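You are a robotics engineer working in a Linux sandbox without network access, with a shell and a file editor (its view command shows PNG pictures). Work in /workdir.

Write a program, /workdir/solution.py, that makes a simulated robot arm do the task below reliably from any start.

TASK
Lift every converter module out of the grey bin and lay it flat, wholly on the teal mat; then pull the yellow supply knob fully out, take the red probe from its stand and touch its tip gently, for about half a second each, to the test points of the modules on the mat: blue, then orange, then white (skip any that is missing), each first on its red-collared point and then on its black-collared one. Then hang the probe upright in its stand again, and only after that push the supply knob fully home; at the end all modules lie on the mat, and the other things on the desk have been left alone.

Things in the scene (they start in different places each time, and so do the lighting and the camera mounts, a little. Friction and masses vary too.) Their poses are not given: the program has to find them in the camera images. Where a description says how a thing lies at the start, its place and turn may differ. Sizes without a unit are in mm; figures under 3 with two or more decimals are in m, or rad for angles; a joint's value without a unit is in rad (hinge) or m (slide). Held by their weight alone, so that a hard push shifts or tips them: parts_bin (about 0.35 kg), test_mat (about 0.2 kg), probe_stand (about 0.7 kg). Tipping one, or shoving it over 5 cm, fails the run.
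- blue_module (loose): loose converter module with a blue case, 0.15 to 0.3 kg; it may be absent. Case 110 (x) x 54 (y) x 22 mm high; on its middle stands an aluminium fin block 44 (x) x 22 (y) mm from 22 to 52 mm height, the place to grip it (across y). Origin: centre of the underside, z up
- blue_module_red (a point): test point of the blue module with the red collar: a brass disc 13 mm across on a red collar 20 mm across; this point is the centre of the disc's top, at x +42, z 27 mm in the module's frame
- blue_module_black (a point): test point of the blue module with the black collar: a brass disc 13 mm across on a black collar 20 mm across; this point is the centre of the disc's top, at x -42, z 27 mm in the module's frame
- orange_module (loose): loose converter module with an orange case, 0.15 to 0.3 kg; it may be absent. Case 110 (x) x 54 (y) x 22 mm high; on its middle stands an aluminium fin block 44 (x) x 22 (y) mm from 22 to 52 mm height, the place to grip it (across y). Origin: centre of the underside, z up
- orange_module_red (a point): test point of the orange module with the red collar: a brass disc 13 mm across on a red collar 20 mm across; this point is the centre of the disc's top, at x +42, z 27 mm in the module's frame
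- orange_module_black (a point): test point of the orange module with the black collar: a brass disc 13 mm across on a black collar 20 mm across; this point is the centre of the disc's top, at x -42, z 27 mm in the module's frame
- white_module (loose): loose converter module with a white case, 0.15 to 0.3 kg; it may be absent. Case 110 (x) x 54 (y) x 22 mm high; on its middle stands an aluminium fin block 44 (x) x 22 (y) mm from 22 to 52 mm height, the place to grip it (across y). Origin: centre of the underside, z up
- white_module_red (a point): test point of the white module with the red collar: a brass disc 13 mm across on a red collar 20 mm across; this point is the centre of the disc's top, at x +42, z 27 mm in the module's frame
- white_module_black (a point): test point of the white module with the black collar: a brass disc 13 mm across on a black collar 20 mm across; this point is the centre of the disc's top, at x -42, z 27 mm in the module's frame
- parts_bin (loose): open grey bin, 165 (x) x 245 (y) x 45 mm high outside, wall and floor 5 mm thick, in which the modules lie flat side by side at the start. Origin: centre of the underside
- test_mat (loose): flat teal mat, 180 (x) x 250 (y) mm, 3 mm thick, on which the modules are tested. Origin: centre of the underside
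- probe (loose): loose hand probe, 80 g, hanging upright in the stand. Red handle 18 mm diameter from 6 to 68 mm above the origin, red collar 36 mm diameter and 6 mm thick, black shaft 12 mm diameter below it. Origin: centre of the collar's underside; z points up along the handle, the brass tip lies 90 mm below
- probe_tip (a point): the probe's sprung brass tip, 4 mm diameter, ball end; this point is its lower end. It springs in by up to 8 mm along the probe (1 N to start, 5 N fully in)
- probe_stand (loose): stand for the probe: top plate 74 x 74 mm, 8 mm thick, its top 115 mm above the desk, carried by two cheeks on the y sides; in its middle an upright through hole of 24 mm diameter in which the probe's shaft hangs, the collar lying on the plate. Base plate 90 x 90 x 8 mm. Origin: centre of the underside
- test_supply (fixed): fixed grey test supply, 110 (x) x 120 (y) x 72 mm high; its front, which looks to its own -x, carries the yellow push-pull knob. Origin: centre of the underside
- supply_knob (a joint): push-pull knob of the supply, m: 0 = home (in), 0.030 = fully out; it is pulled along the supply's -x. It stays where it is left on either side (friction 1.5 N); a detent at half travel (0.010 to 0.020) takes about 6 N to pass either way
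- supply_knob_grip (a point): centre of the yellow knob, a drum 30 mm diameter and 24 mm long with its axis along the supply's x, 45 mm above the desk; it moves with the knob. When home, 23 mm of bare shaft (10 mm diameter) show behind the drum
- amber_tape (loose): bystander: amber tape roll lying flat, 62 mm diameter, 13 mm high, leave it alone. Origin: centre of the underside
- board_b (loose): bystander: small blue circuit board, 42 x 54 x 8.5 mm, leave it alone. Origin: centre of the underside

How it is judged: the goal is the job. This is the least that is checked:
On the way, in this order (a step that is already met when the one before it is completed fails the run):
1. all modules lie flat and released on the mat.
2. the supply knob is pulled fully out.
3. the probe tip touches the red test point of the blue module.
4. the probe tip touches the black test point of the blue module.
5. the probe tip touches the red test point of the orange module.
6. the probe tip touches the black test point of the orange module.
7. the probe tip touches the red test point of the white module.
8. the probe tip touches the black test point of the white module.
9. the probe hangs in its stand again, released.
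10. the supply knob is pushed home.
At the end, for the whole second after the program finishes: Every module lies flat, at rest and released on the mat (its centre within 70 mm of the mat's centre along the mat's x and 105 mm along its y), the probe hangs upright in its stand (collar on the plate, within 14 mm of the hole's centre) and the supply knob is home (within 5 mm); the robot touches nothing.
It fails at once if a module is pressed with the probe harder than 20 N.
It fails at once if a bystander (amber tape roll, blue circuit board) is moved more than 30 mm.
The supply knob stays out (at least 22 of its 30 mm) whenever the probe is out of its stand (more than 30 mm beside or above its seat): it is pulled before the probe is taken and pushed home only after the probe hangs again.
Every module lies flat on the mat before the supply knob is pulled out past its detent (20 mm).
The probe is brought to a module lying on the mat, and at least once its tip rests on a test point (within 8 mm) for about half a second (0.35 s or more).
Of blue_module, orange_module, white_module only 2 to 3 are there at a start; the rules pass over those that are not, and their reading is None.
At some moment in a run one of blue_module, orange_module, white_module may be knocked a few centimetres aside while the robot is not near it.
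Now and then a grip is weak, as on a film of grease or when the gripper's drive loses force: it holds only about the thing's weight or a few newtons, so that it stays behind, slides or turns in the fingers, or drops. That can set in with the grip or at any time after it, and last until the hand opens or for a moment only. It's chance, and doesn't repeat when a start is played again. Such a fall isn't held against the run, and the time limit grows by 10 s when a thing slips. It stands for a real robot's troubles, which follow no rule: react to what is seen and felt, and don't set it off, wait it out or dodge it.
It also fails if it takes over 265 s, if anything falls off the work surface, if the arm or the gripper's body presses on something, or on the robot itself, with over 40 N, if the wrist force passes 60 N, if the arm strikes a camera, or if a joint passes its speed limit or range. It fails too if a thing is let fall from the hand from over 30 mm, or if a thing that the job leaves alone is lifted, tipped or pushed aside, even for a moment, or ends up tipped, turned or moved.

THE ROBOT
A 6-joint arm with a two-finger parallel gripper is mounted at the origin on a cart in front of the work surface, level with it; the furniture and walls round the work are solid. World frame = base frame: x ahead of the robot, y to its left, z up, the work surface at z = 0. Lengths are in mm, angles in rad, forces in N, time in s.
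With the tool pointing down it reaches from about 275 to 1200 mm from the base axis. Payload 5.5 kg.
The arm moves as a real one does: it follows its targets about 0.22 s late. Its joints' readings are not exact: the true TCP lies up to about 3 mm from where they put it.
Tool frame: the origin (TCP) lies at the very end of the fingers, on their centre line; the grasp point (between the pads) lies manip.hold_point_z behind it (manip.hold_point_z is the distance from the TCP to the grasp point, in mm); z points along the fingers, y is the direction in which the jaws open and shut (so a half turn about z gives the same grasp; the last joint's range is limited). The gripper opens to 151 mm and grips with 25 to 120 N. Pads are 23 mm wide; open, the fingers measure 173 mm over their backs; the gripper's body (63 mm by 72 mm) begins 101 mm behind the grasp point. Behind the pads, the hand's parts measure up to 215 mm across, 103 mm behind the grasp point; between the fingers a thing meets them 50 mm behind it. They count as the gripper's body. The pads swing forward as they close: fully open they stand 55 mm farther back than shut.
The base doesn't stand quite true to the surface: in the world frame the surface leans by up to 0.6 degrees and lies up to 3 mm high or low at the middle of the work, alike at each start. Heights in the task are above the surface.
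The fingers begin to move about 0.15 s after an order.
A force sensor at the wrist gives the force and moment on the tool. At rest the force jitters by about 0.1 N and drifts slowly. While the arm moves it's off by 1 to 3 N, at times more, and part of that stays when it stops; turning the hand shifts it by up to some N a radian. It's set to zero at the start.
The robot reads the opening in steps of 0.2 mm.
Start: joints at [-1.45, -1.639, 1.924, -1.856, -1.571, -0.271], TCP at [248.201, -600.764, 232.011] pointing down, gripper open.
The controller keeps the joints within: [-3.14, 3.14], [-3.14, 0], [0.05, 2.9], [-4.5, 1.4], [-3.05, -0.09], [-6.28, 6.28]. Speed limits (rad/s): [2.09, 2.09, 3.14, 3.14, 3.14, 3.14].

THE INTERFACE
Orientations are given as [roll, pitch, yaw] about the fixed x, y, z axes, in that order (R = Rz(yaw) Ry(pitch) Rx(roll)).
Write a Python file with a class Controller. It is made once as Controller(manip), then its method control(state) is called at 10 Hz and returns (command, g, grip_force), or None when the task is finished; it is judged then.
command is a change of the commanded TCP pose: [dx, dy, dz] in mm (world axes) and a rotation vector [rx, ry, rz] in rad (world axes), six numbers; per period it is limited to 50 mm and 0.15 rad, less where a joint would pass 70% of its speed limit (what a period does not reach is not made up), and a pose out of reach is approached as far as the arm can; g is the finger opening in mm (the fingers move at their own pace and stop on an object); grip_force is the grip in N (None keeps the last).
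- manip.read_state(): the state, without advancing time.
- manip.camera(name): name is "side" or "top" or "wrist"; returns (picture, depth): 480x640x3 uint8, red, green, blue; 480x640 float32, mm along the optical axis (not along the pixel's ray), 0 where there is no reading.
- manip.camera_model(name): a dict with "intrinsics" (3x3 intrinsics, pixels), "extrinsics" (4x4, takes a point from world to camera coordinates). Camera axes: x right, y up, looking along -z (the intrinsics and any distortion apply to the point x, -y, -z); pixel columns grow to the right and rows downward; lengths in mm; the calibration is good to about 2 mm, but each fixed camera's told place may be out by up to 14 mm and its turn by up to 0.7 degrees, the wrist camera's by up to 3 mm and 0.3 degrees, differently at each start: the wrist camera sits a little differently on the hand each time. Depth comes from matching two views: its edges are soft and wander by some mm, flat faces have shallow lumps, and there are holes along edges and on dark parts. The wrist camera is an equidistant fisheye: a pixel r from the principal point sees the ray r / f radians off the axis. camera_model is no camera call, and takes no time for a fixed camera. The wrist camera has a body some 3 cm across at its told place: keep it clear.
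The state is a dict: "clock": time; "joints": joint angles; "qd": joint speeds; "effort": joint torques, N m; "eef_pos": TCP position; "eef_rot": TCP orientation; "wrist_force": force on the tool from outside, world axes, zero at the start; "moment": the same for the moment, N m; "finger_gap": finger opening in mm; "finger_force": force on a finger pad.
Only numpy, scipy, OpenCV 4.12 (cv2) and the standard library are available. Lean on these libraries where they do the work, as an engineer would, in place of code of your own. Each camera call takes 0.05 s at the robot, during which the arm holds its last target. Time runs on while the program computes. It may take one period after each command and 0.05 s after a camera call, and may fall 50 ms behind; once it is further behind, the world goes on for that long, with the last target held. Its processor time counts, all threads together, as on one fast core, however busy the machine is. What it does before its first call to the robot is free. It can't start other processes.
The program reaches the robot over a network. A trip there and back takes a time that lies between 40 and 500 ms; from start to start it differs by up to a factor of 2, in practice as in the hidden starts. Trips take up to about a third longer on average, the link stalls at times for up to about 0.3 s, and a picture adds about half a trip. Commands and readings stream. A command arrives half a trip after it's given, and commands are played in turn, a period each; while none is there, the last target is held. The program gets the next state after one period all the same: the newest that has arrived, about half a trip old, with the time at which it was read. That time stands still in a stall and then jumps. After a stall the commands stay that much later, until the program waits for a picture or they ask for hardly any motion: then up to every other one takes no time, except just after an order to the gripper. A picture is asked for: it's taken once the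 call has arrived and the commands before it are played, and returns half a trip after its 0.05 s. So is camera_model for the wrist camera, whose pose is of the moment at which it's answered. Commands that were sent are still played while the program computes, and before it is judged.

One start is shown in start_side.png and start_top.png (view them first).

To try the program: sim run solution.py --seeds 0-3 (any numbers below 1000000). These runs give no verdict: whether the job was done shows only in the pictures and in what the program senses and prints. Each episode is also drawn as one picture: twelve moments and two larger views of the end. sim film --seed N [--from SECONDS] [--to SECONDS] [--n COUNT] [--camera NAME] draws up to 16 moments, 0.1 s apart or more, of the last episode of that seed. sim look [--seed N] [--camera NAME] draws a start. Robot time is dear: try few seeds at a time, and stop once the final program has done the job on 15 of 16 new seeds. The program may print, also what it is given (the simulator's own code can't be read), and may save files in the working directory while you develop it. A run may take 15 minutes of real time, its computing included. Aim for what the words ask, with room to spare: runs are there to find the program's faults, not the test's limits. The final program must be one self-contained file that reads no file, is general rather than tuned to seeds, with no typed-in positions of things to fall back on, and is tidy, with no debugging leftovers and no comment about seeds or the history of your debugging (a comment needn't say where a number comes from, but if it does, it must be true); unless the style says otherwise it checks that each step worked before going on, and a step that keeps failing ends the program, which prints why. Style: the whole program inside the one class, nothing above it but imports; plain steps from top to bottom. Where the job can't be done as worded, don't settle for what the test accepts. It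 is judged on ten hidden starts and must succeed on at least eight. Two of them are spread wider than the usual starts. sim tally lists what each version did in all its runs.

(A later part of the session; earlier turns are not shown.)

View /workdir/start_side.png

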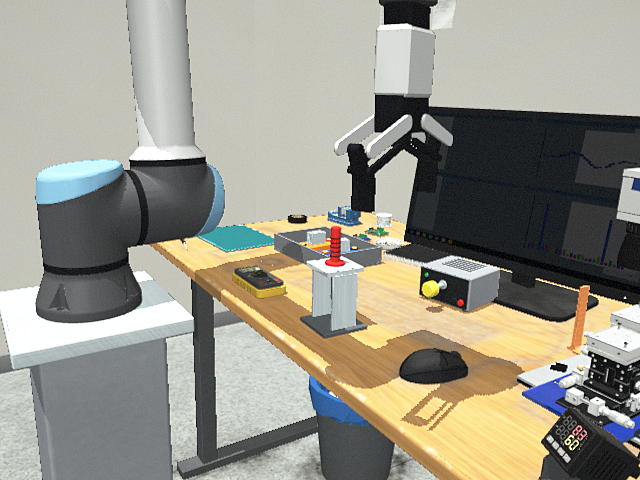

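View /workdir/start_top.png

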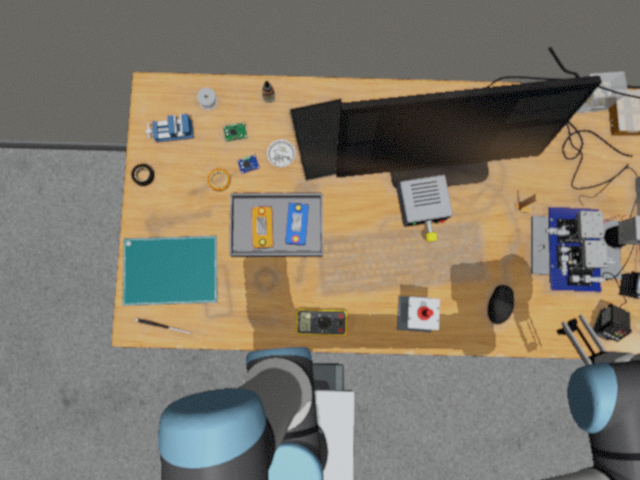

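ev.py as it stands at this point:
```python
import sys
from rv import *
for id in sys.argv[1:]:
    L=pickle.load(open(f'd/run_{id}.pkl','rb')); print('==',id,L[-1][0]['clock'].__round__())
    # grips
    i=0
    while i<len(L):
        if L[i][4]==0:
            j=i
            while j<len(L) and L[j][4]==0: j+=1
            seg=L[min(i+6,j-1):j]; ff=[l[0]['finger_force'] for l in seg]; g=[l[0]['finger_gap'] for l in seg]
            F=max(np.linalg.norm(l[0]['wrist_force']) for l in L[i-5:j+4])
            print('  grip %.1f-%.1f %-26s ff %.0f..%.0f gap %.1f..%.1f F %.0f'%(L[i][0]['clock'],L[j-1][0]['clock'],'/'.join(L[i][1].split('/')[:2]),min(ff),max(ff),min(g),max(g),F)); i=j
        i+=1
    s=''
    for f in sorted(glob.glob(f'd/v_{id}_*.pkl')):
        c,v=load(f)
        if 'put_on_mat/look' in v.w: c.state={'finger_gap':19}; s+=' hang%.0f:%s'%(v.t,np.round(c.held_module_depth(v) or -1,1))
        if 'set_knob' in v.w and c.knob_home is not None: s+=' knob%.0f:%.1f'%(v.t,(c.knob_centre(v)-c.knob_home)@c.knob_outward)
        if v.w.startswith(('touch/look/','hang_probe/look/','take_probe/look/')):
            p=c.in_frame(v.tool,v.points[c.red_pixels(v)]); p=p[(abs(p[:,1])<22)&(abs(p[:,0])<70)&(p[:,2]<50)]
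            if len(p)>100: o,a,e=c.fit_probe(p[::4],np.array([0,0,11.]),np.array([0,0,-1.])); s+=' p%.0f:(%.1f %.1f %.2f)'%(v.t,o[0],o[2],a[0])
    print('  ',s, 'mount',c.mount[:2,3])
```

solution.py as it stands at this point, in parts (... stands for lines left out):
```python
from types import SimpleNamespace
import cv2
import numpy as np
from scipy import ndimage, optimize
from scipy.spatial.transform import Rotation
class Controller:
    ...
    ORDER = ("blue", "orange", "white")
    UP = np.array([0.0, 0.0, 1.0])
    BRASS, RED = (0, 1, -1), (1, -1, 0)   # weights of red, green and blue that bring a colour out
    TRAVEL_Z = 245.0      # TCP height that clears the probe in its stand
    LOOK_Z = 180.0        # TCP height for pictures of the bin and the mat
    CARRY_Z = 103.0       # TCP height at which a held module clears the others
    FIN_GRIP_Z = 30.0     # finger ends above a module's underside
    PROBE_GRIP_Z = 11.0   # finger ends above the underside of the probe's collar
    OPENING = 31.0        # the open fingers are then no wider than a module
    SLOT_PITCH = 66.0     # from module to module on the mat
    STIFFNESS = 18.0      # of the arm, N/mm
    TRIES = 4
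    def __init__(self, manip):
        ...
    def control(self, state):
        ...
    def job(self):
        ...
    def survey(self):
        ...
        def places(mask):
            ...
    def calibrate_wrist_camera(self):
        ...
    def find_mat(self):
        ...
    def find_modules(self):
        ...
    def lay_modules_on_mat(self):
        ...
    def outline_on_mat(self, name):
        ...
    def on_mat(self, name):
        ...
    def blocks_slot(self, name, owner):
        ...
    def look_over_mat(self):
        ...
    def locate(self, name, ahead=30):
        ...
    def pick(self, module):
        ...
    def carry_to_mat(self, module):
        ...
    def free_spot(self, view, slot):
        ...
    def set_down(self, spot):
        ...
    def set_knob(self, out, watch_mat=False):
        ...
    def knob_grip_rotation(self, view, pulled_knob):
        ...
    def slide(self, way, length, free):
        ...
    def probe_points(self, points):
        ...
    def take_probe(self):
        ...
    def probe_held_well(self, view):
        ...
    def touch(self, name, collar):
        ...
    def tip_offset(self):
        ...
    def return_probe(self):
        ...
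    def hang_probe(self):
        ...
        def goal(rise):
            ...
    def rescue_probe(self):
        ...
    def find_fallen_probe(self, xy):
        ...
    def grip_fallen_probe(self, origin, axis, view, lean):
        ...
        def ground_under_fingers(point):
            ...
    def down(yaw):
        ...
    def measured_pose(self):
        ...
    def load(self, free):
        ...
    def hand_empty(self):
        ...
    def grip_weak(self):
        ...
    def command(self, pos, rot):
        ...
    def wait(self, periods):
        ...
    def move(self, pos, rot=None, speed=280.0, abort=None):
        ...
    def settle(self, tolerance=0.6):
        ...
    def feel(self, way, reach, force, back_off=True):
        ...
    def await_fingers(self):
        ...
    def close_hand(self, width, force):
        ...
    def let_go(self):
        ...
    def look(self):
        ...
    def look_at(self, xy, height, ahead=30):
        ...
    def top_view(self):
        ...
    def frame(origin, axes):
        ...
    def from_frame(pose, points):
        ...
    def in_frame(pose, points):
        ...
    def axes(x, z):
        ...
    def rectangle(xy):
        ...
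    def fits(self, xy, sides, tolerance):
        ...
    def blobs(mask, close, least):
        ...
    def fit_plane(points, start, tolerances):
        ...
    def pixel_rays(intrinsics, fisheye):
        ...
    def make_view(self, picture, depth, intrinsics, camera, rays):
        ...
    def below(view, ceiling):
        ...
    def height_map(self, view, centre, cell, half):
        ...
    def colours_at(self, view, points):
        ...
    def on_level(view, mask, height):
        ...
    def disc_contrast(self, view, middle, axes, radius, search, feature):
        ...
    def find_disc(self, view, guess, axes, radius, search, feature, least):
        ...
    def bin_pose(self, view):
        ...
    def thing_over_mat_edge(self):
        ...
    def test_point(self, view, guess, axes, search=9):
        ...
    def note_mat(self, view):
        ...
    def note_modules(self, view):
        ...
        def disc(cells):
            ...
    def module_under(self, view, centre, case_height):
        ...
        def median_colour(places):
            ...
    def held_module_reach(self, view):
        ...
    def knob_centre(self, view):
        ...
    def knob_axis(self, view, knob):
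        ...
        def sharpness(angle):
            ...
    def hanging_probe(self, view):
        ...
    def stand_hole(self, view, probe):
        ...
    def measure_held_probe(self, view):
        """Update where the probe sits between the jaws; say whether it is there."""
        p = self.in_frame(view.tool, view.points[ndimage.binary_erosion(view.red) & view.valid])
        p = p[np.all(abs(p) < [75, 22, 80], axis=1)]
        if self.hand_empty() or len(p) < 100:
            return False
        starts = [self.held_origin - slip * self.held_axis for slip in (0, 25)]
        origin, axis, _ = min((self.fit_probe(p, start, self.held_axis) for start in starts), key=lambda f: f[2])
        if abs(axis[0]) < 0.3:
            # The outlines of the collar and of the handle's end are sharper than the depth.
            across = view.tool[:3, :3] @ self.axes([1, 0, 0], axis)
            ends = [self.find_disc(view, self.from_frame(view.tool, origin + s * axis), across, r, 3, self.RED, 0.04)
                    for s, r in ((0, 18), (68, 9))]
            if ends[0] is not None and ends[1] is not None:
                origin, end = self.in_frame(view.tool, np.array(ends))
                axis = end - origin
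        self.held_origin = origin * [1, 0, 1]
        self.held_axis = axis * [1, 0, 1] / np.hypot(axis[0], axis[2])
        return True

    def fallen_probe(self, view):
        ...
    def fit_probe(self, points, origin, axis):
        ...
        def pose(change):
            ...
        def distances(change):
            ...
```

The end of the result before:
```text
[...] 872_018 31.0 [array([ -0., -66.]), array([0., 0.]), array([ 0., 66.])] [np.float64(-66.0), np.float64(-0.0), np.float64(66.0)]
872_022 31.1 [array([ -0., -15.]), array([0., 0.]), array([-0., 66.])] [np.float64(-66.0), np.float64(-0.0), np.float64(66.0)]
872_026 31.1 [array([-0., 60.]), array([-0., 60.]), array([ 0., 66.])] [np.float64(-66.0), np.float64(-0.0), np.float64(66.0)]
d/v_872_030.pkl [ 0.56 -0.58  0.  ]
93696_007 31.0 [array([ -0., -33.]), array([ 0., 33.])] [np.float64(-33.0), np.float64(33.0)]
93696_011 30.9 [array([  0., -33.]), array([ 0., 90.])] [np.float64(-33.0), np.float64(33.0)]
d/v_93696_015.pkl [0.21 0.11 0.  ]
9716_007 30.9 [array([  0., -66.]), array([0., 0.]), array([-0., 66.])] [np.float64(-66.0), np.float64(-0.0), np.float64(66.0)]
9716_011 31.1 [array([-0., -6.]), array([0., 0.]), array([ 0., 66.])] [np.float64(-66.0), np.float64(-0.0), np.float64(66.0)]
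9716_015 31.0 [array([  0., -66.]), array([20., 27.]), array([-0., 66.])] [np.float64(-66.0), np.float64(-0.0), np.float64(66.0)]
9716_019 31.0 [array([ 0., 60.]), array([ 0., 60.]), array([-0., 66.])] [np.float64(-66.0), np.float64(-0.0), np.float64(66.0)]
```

```bash
cd /workdir; python3 - <<'E'
exec(open('ed.py').read())
rep("((0, 18), (68, 9))","((3, 18), (67, 9))")
rep('''                origin, end = self.in_frame(view.tool, np.array(ends))
                axis = end - origin
''','''                collar, end = self.in_frame(view.tool, np.array(ends))
                axis = (end - collar) / 64
                origin = collar - 3 * axis
''')
save()
E
cat > inj.txt <<'E'

_D = Controller
class Controller(_D):
    n=0; k=0
    def control(s, st):
        r=super().control(st)
        if r is None: return r
        w=s.where()
        if s.k==0 and COND: s.n+=1
        if s.n>=DELAY+s.id%SPREAD and s.k<5:
            if s.k==0: print('inject',st['clock'],w)
            s.k+=1; return r[0],32.,r[2]
        return r
E
cat > mk.sh <<'E'
cat solution.py harness.txt > dev.py
(cat dev.py; sed "s/COND/w.startswith('probe_points\/touch')/;s/DELAY/10/;s/SPREAD/90/" inj.txt) > dev_probe.py
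(cat dev.py; sed "s/COND/'carry_to_mat' in w/;s/DELAY/2/;s/SPREAD/9/" inj.txt) > dev_mod.py
E
sed -i "s/'put_on_mat\/look' in v.w/'set_down\/look' in v.w/; s/c.held_module_depth(v) or -1/c.held_module_reach(v)/" ev.py
python3 - <<'E'
s=open('ev.py').read()
i=s.index("        if v.w.startswith(('touch");j=s.index("    print('  ',s")
s=s[:i]+'''        if any(k in v.w for k in ('touch/look/','hang_probe/look/','take_probe/look/')):
            c.state={'finger_gap':15}
            if c.measure_held_probe(v): s+=' p%.0f:(%.1f %.1f)'%(v.t,(c.held_origin-90*c.held_axis)[0],c.held_origin[2])
'''+s[j:]
s=s.replace("if 'set_knob' in v.w and","if 'set_knob/look_at' in v.w and")
open('ev.py','w').write(s)
E
mkdir -p old; mv d/run_* d/v_* old/; sh mk.sh; sim run dev.py --seeds 45,46 | tee out.txt;  sim run dev_probe.py --seeds 14,44 | tee -a out.txt; python3 ev.py $(grep -o 'id [0-9]*' out.txt | cut -c4-)
```

```text
seed 45: ran (166.04 s, 0.55 s of it while the program computed)
  peaks (forces smoothed over 0.04 s; joint_speed as a share of its limit): {'wrist_N': 14.62, 'joint_speed': 0.37}
  printed:
    id 9716
    Done at 165 s
seed 46: ran (178.46 s, 0.41 s of it while the program computed)
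  peaks (forces smoothed over 0.04 s; joint_speed as a share of its limit): {'wrist_N': 19.87, 'joint_speed': 0.37}
  printed:
    id 87192
    Done at 177 s
seed 45 drawn, picture: /workdir/pics/film_32_45.png
seed 46 drawn, picture: /workdir/pics/film_32_46.png
2 run
seed 14: ran (180.89 s, 0.32 s of it while the program computed)
  peaks (forces smoothed over 0.04 s; joint_speed as a share of its limit): {'wrist_N': 19.31, 'joint_speed': 0.48}
  printed:
    id 21631
    inject 72.2 probe_points/touch/locate/look_at/move
    Stopped at 179 s: the probe could not be hung in its stand
seed 44: ran (180.43 s, 0.16 s of it while the program computed)
  peaks (forces smoothed over 0.04 s; joint_speed as a share of its limit): {'wrist_N': 16.41, 'joint_speed': 0.37}
  printed:
    id 93696
    inject 67.3083 probe_points/touch/locate/look_at/move
    Stopped at 179 s: the probe could not be hung in its stand
seed 14 drawn, picture: /workdir/pics/film_34_14.png
seed 44 drawn, picture: /workdir/pics/film_34_44.png
2 run
== 9716 165
  grip 16.6-25.0 lay_modules_on_mat/pick    ff 60..61 gap 18.8..18.8 F 12
  grip 33.8-42.4 lay_modules_on_mat/pick    ff 60..62 gap 18.8..18.8 F 21
  grip 49.9-57.6 lay_modules_on_mat/pick    ff 60..62 gap 18.8..18.8 F 19
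  grip 66.8-67.4 lay_modules_on_mat/pick    ff 3..3 gap 21.9..21.9 F 20
  grip 73.4-82.0 lay_modules_on_mat/pick    ff 60..67 gap 17.9..18.8 F 20
  grip 90.4-93.8 set_knob/close_hand        ff 40..41 gap 27.5..27.5 F 14
  grip 101.3-147.7 probe_points/take_probe    ff 59..60 gap 15.2..15.2 F 8
  grip 155.1-159.6 set_knob/close_hand        ff 41..41 gap 27.5..27.5 F 15
    hang22:31.1 hang23:31.0 hang39:31.2 hang41:31.1 hang54:31.0 hang56:31.1 hang79:35.6 hang80:35.6 knob97:26.7 p104:(1.4 11.9) p108:(2.3 12.0) p112:(0.3 12.0) p119:(1.7 12.0) p124:(2.0 11.9) p130:(1.7 12.0) p134:(-0.6 12.0) p138:(0.2 12.0) p142:(0.9 12.0) p143:(1.3 12.0) p144:(0.0 12.0) p146:(-0.4 11.9) p146:(-1.4 11.9) knob152:27.0 knob162:-3.6 mount [91.48 12.7 ]
== 87192 177
  grip 16.0-24.0 lay_modules_on_mat/pick    ff 60..62 gap 18.8..18.8 F 13
  grip 32.9-41.0 lay_modules_on_mat/pick    ff 60..61 gap 18.8..18.8 F 11
  grip 49.3-52.8 set_knob/close_hand        ff 40..41 gap 27.5..27.6 F 16
  grip 60.7-75.4 probe_points/take_probe    ff 59..61 gap 15.2..15.2 F 11
  grip 83.4-87.7 set_knob/close_hand        ff 40..41 gap 27.6..27.6 F 19
  grip 97.4-104.8 lay_modules_on_mat/pick    ff 22..67 gap 17.7..20.7 F 10
  grip 112.9-116.6 set_knob/close_hand        ff 40..41 gap 27.5..27.6 F 18
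  grip 124.5-159.1 probe_points/take_probe    ff 59..60 gap 15.2..15.2 F 8
  grip 167.3-171.9 set_knob/close_hand        ff 40..41 gap 27.6..27.6 F 20
    hang21:30.8 hang22:30.9 hang38:30.8 hang39:30.9 knob56:28.7 p63:(-1.5 11.1) p69:(-1.5 11.1) p71:(-1.4 11.2) p72:(-0.6 11.1) p73:(-0.7 11.1) p74:(-0.6 11.0) knob80:28.5 knob90:-2.5 hang102:37.0 hang103:36.9 knob110:-2.2 knob119:28.9 p127:(-0.8 11.1) p131:(-0.7 11.2) p135:(0.1 11.2) p142:(0.1 11.1) p146:(-1.3 11.2) p150:(-1.7 11.3) p153:(-0.5 11.2) p154:(-0.4 11.2) p156:(-0.7 11.2) p157:(-1.3 11.0) p158:(-0.8 11.2) knob164:28.7 knob175:-2.4 mount [87.53 13.82]
== 21631 179
  grip 18.7-27.0 lay_modules_on_mat/pick    ff 60..61 gap 18.6..18.8 F 11
  grip 36.2-44.7 lay_modules_on_mat/pick    ff 60..62 gap 18.6..18.8 F 20
  grip 54.8-58.2 set_knob/close_hand        ff 39..41 gap 27.5..27.6 F 17
  grip 65.5-72.9 probe_points/take_probe    ff 0..60 gap 15.2..32.1 F 5
  grip 89.5-89.8 probe_points/return_probe  ff 0..0 gap 9.4..9.4 F 0
  grip 107.2-107.5 probe_points/return_probe  ff 0..0 gap 5.0..5.0 F 0
  grip 124.8-125.0 probe_points/return_probe  ff 0..0 gap 10.0..10.0 F 0
  grip 142.4-142.7 probe_points/return_probe  ff 0..0 gap 6.1..6.1 F 0
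  grip 160.2-160.5 probe_points/return_probe  ff 0..0 gap 9.4..9.4 F 0
  grip 178.0-178.2 probe_points/return_probe  ff 0..0 gap 5.0..5.0 F 0
    hang24:31.0 hang25:30.8 hang41:30.8 hang43:30.8 knob61:28.4 p68:(0.4 11.4) mount [91.21 12.78]
== 93696 179
  grip 16.9-25.6 lay_modules_on_mat/pick    ff 60..62 gap 18.4..18.6 F 19
  grip 34.5-42.6 lay_modules_on_mat/pick    ff 60..61 gap 18.4..18.6 F 19
  grip 51.1-55.5 set_knob/close_hand        ff 41..42 gap 27.3..27.3 F 16
  grip 63.1-69.1 probe_points/take_probe    ff 0..60 gap 0.0..32.1 F 5
  grip 81.3-91.8 probe_points/return_probe  ff 60..65 gap 11.3..12.3 F 5
  grip 109.4-109.6 probe_points/return_probe  ff 0..0 gap 9.4..9.4 F 0
  grip 127.3-127.5 probe_points/return_probe  ff 0..0 gap 9.4..9.4 F 0
  grip 145.3-145.5 probe_points/return_probe  ff 0..0 gap 10.0..10.0 F 0
  grip 160.2-178.1 probe_points/return_probe  ff 61..62 gap 13.1..13.1 F 6
    hang22:31.1 hang24:31.1 hang39:31.1 hang41:31.1 knob59:29.1 p66:(0.2 11.9) p166:(76.2 21.5) p172:(75.8 21.6) p173:(76.0 21.5) p174:(75.4 21.5) p175:(75.8 21.4) p176:(75.6 21.4) mount [90.77 14.57]
```

```bash
cd /workdir; python3 an.py 21631 s 5 | awk '$1>71 && $1<110' | cut -c1-13,39-; python3 an.py 93696 s 5 | awk '$1>68 && $1<112 || $1>150'| cut -c1-13,39-; python3 an.py 21631 v 72 100; cp m.png m0.png; python3 an.py 93696 v 68 106; cp m.png m1.png;  python3 an.py 93696 v 146 180; python3 -c "
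import cv2,numpy as np
a=[cv2.imread(f) for f in ('m0.png','m1.png','m.png')]
cv2.imwrite('m.png',cv2.resize(np.vstack(a),None,fx=.7,fy=.7,interpolation=cv2.INTER_AREA))"
```

View /workdir/m.png

```text
  72.3  0.6 plook_at/look     [498.8 222.9 190. ] Fmax [-0.6  0.7 -1. ] gap 32.1 ff 0
  73.1  0.4 plet_go/await_fingers/wait [498.8 222.9 190. ] Fmax [0.1 0.1 0.1] gap 27.6 ff 0
  73.6  0.4 plet_go/move      [498.8 222.9 235. ] Fmax [-0.2 -0.1 -1.2] gap 30.9 ff 0
  74.1  2.8 prescue_probe/find_fallen_probe/look_at [605.5 388.8 171.6] Fmax [ 1.   0.4 -0.9] gap 30.9 ff 0
  77.2  2.7 prescue_probe/grip_fallen_probe/move [573.2 396.1 188.2] Fmax [ 1.1 -0.1 -0.7] gap 30.9 ff 0
  80.3  0.5 prescue_probe/grip_fallen_probe/settle [573.2 396.1 188.2] Fmax [-0.3 -0.5  0.5] gap 30.9 ff 0
  80.9  7.9 prescue_probe/grip_fallen_probe/feel [573.2 396.1 157.1] Fmax [-0.  -0.4 -0.1] gap 30.9 ff 0
  88.9  0.9 prescue_probe/grip_fallen_probe/close_hand [573.2 396.1 157.1] Fmax [-0.2  0.1  0. ] gap 9.4 ff 0
  89.9  0.9 prescue_probe/grip_fallen_probe/let_go [573.2 396.1 202.1] Fmax [ 0.5 -0.2 -0.9] gap 30.9 ff 0
  90.9  4.0 prescue_probe/find_fallen_probe/look_at [602.7 387.8 170.6] Fmax [-0.7  1.3 -0.7] gap 30.9 ff 0
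  95.2  2.9 prescue_probe/grip_fallen_probe/move [572.5 387.3 180.2] Fmax [ 1.1 -0.4 -0.3] gap 30.9 ff 0
  98.2  0.3 prescue_probe/grip_fallen_probe/settle [572.5 387.3 180.2] Fmax [ 0.4 -0.3  0.3] gap 30.9 ff 0
  98.6  7.9 prescue_probe/grip_fallen_probe/feel [572.5 387.3 148.2] Fmax [ 0.1 -0.5 -0.2] gap 30.9 ff 0
 106.6  0.9 prescue_probe/grip_fallen_probe/close_hand [572.5 387.3 148.2] Fmax [-0.3  0.1  0. ] gap 5.0 ff 0
 107.6  0.9 prescue_probe/grip_fallen_probe/let_go [572.5 387.3 193.2] Fmax [ 0.1  0.5 -1.1] gap 30.9 ff 0
 108.6  3.9 prescue_probe/find_fallen_probe/look_at [602.5 388.7 170.7] Fmax [ 0.5  0.2 -1.5] gap 30.9 ff 0
  68.6  0.5 plook_at/look     [637.8  21.1 190. ] Fmax [-0.2 -0.8 -1.2] gap 0.0 ff 0
  69.3  0.3 plet_go/await_fingers/wait [637.8  21.1 190. ] Fmax [-0.1 -0.5  0.1] gap 14.4 ff 0
  69.7  0.4 plet_go/move      [637.8  21.1 235. ] Fmax [-0.3 -0.3 -1.3] gap 30.9 ff 0
  70.2  2.4 prescue_probe/find_fallen_probe/look_at [724.9   9.2 171.7] Fmax [ 0.  -0.6 -1.8] gap 30.9 ff 0
  72.9  3.8 prescue_probe/grip_fallen_probe/move [696.8  17.1  29.9] Fmax [ 1.2 -0.8  0. ] gap 30.9 ff 0
  76.8  0.3 prescue_probe/grip_fallen_probe/settle [696.8  17.1  29.9] Fmax [ 0.2 -0.8 -0.3] gap 30.9 ff 0
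  77.2  3.4 prescue_probe/grip_fallen_probe/feel [696.8  17.1  17.9] Fmax [ 0.2 -0.4 -0.1] gap 30.9 ff 0
  80.7  1.0 prescue_probe/grip_fallen_probe/close_hand [696.8  17.1  17.9] Fmax [-1.   0.3  4.4] gap 12.3 ff 62
  81.8  4.0 prescue_probe/grip_fallen_probe/move [696.8  17.1 245. ] Fmax [-0.8  0.3  4.2] gap 11.3 ff 65
  85.9  4.2 prescue_probe/move [540.9 309.9  28. ] Fmax [-1.6 -0.  -1.8] gap 11.3 ff 65
  90.2  0.3 prescue_probe/settle/wait [540.9 309.9  28. ] Fmax [ 0.2 -0.2 -1.3] gap 11.3 ff 65
  90.6  1.2 prescue_probe/feel [540.9 309.9  24.4] Fmax [ 0.  -0.2 -1. ] gap 11.3 ff 65
  91.9  0.3 prescue_probe/let_go/await_fingers [540.9 309.9  24.4] Fmax [-1.3  0.8  4.7] gap 19.0 ff 0
  92.3  0.4 prescue_probe/let_go/move [541.1 317.3  68.8] Fmax [-0.4  0.3 -1.2] gap 30.9 ff 0
  92.8  4.7 prescue_probe/find_fallen_probe/look_at [571.  302.5 177.2] Fmax [-0.6 -0.9 -1.3] gap 30.9 ff 0
  97.6  2.7 prescue_probe/grip_fallen_probe/move [547.1 402.8 134. ] Fmax [-0.2 -1.9  0.1] gap 30.9 ff 0
 100.4  0.3 prescue_probe/grip_fallen_probe/settle [547.1 402.8 134. ] Fmax [ 0.   0.3 -0.2] gap 30.9 ff 0
 100.8  7.9 prescue_probe/grip_fallen_probe/feel [545.8 381.  110.6] Fmax [ 0.1 -0.  -0.6] gap 30.9 ff 0
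 108.8  0.8 prescue_probe/grip_fallen_probe/close_hand [545.8 381.  110.6] Fmax [ 0.1 -0.3  0. ] gap 9.4 ff 0
 109.7  0.8 prescue_probe/grip_fallen_probe/let_go [547.6 411.7 143.6] Fmax [ 0.1 -1.2 -1. ] gap 30.9 ff 0
 110.6  4.6 prescue_probe/find_fallen_probe/look_at [570.5 302.9 177.4] Fmax [-0.6 -1.2 -0.8] gap 30.9 ff 0
 151.4  4.2 prescue_probe/grip_fallen_probe/move [541.2 310.5  35.4] Fmax [ 0.5 -1.1  1. ] gap 30.9 ff 0
 155.7  0.3 prescue_probe/grip_fallen_probe/settle [541.2 310.5  35.4] Fmax [-0.3  0.3 -0.7] gap 30.9 ff 0
 156.1  3.4 prescue_probe/grip_fallen_probe/feel [540.8 302.3  26.6] Fmax [-0.2  0.4 -0.2] gap 30.9 ff 0
 159.6  1.0 prescue_probe/grip_fallen_probe/close_hand [540.8 302.3  26.6] Fmax [-0.  -0.3  1.9] gap 13.1 ff 62
 160.7  4.4 prescue_probe/grip_fallen_probe/move [540.8 302.3 245. ] Fmax [-0.   1.1 -3.3] gap 13.1 ff 61
 165.2  0.4 phang_probe/look/settle [540.8 302.3 245. ] Fmax [ 0.2 -0.9 -0.8] gap 13.1 ff 62
 165.7  0.0 phang_probe/look/wait [540.8 302.3 245. ] Fmax [-0.1 -0.3 -1. ] gap 13.1 ff 62
 166.0  4.9 phang_probe/move  [ 447.5 -341.   258.7] Fmax [-0.1 -2.7 -0.6] gap 13.1 ff 61
 171.0  0.4 phang_probe/look/settle [ 447.5 -341.   258.7] Fmax [-0.9  0.1 -1.7] gap 13.1 ff 61
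 171.5  0.0 phang_probe/look/wait [ 447.5 -341.   258.7] Fmax [-0.2 -0.2 -1.1] gap 13.1 ff 61
 171.7  0.3 phang_probe/move  [ 447.5 -340.9  235.8] Fmax [-0.4 -0.3 -1. ] gap 13.1 ff 61
 172.0  0.6 phang_probe/look/settle [ 447.5 -340.9  235.8] Fmax [-0.6 -0.3 -1.2] gap 13.1 ff 61
 172.7  0.0 phang_probe/look/wait [ 447.5 -340.9  235.8] Fmax [-0.4 -0.4 -1.1] gap 13.1 ff 61
 172.9  0.4 phang_probe/move  [ 447.5 -341.   212.8] Fmax [-0.2 -0.2 -1.2] gap 13.1 ff 61
 173.4  0.3 phang_probe/look/settle [ 447.5 -341.   212.8] Fmax [-0.5 -0.3 -1.1] gap 13.1 ff 61
 173.8  0.0 phang_probe/look/wait [ 447.5 -341.   212.8] Fmax [-0.3 -0.4 -0.9] gap 13.1 ff 61
 174.1  0.8 phang_probe/move  [ 447.5 -340.8  164.6] Fmax [-0.2 -0.9 -1. ] gap 13.1 ff 61
 175.0  0.3 phang_probe/look/settle [ 447.5 -340.8  164.6] Fmax [-0.5 -0.3 -0.9] gap 13.1 ff 61
 175.4  0.0 phang_probe/look/wait [ 447.5 -340.8  164.6] Fmax [-0.2 -0.1 -0.9] gap 13.1 ff 61
 175.6  0.2 phang_probe/move  [ 447.5 -340.9  153.1] Fmax [-0.3 -0.2 -1. ] gap 13.1 ff 61
 175.9  0.3 phang_probe/look/settle [ 447.5 -340.9  153.1] Fmax [-0.6 -0.3 -1.3] gap 13.1 ff 61
 176.3  0.0 phang_probe/look/wait [ 447.5 -340.9  153.1] Fmax [-0.3 -0.2 -1.1] gap 13.1 ff 61
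 176.5  1.6 phang_probe/feel  [ 447.5 -340.9  147.9] Fmax [-1.   0.5  3.3] gap 13.1 ff 62
 178.2  0.3 phang_probe/let_go/await_fingers [ 447.5 -340.9  147.9] Fmax [-1.2  1.   5.7] gap 28.6 ff 0
 178.6  0.4 phang_probe/let_go/move [ 447.5 -313.3  183.5] Fmax [-0.5 -0.7 -0.9] gap 30.9 ff 0
 179.1  0.0                   [ 447.5 -313.3  183.5] Fmax [-0.7  0.3 -0.3] gap 30.9 ff 0
```

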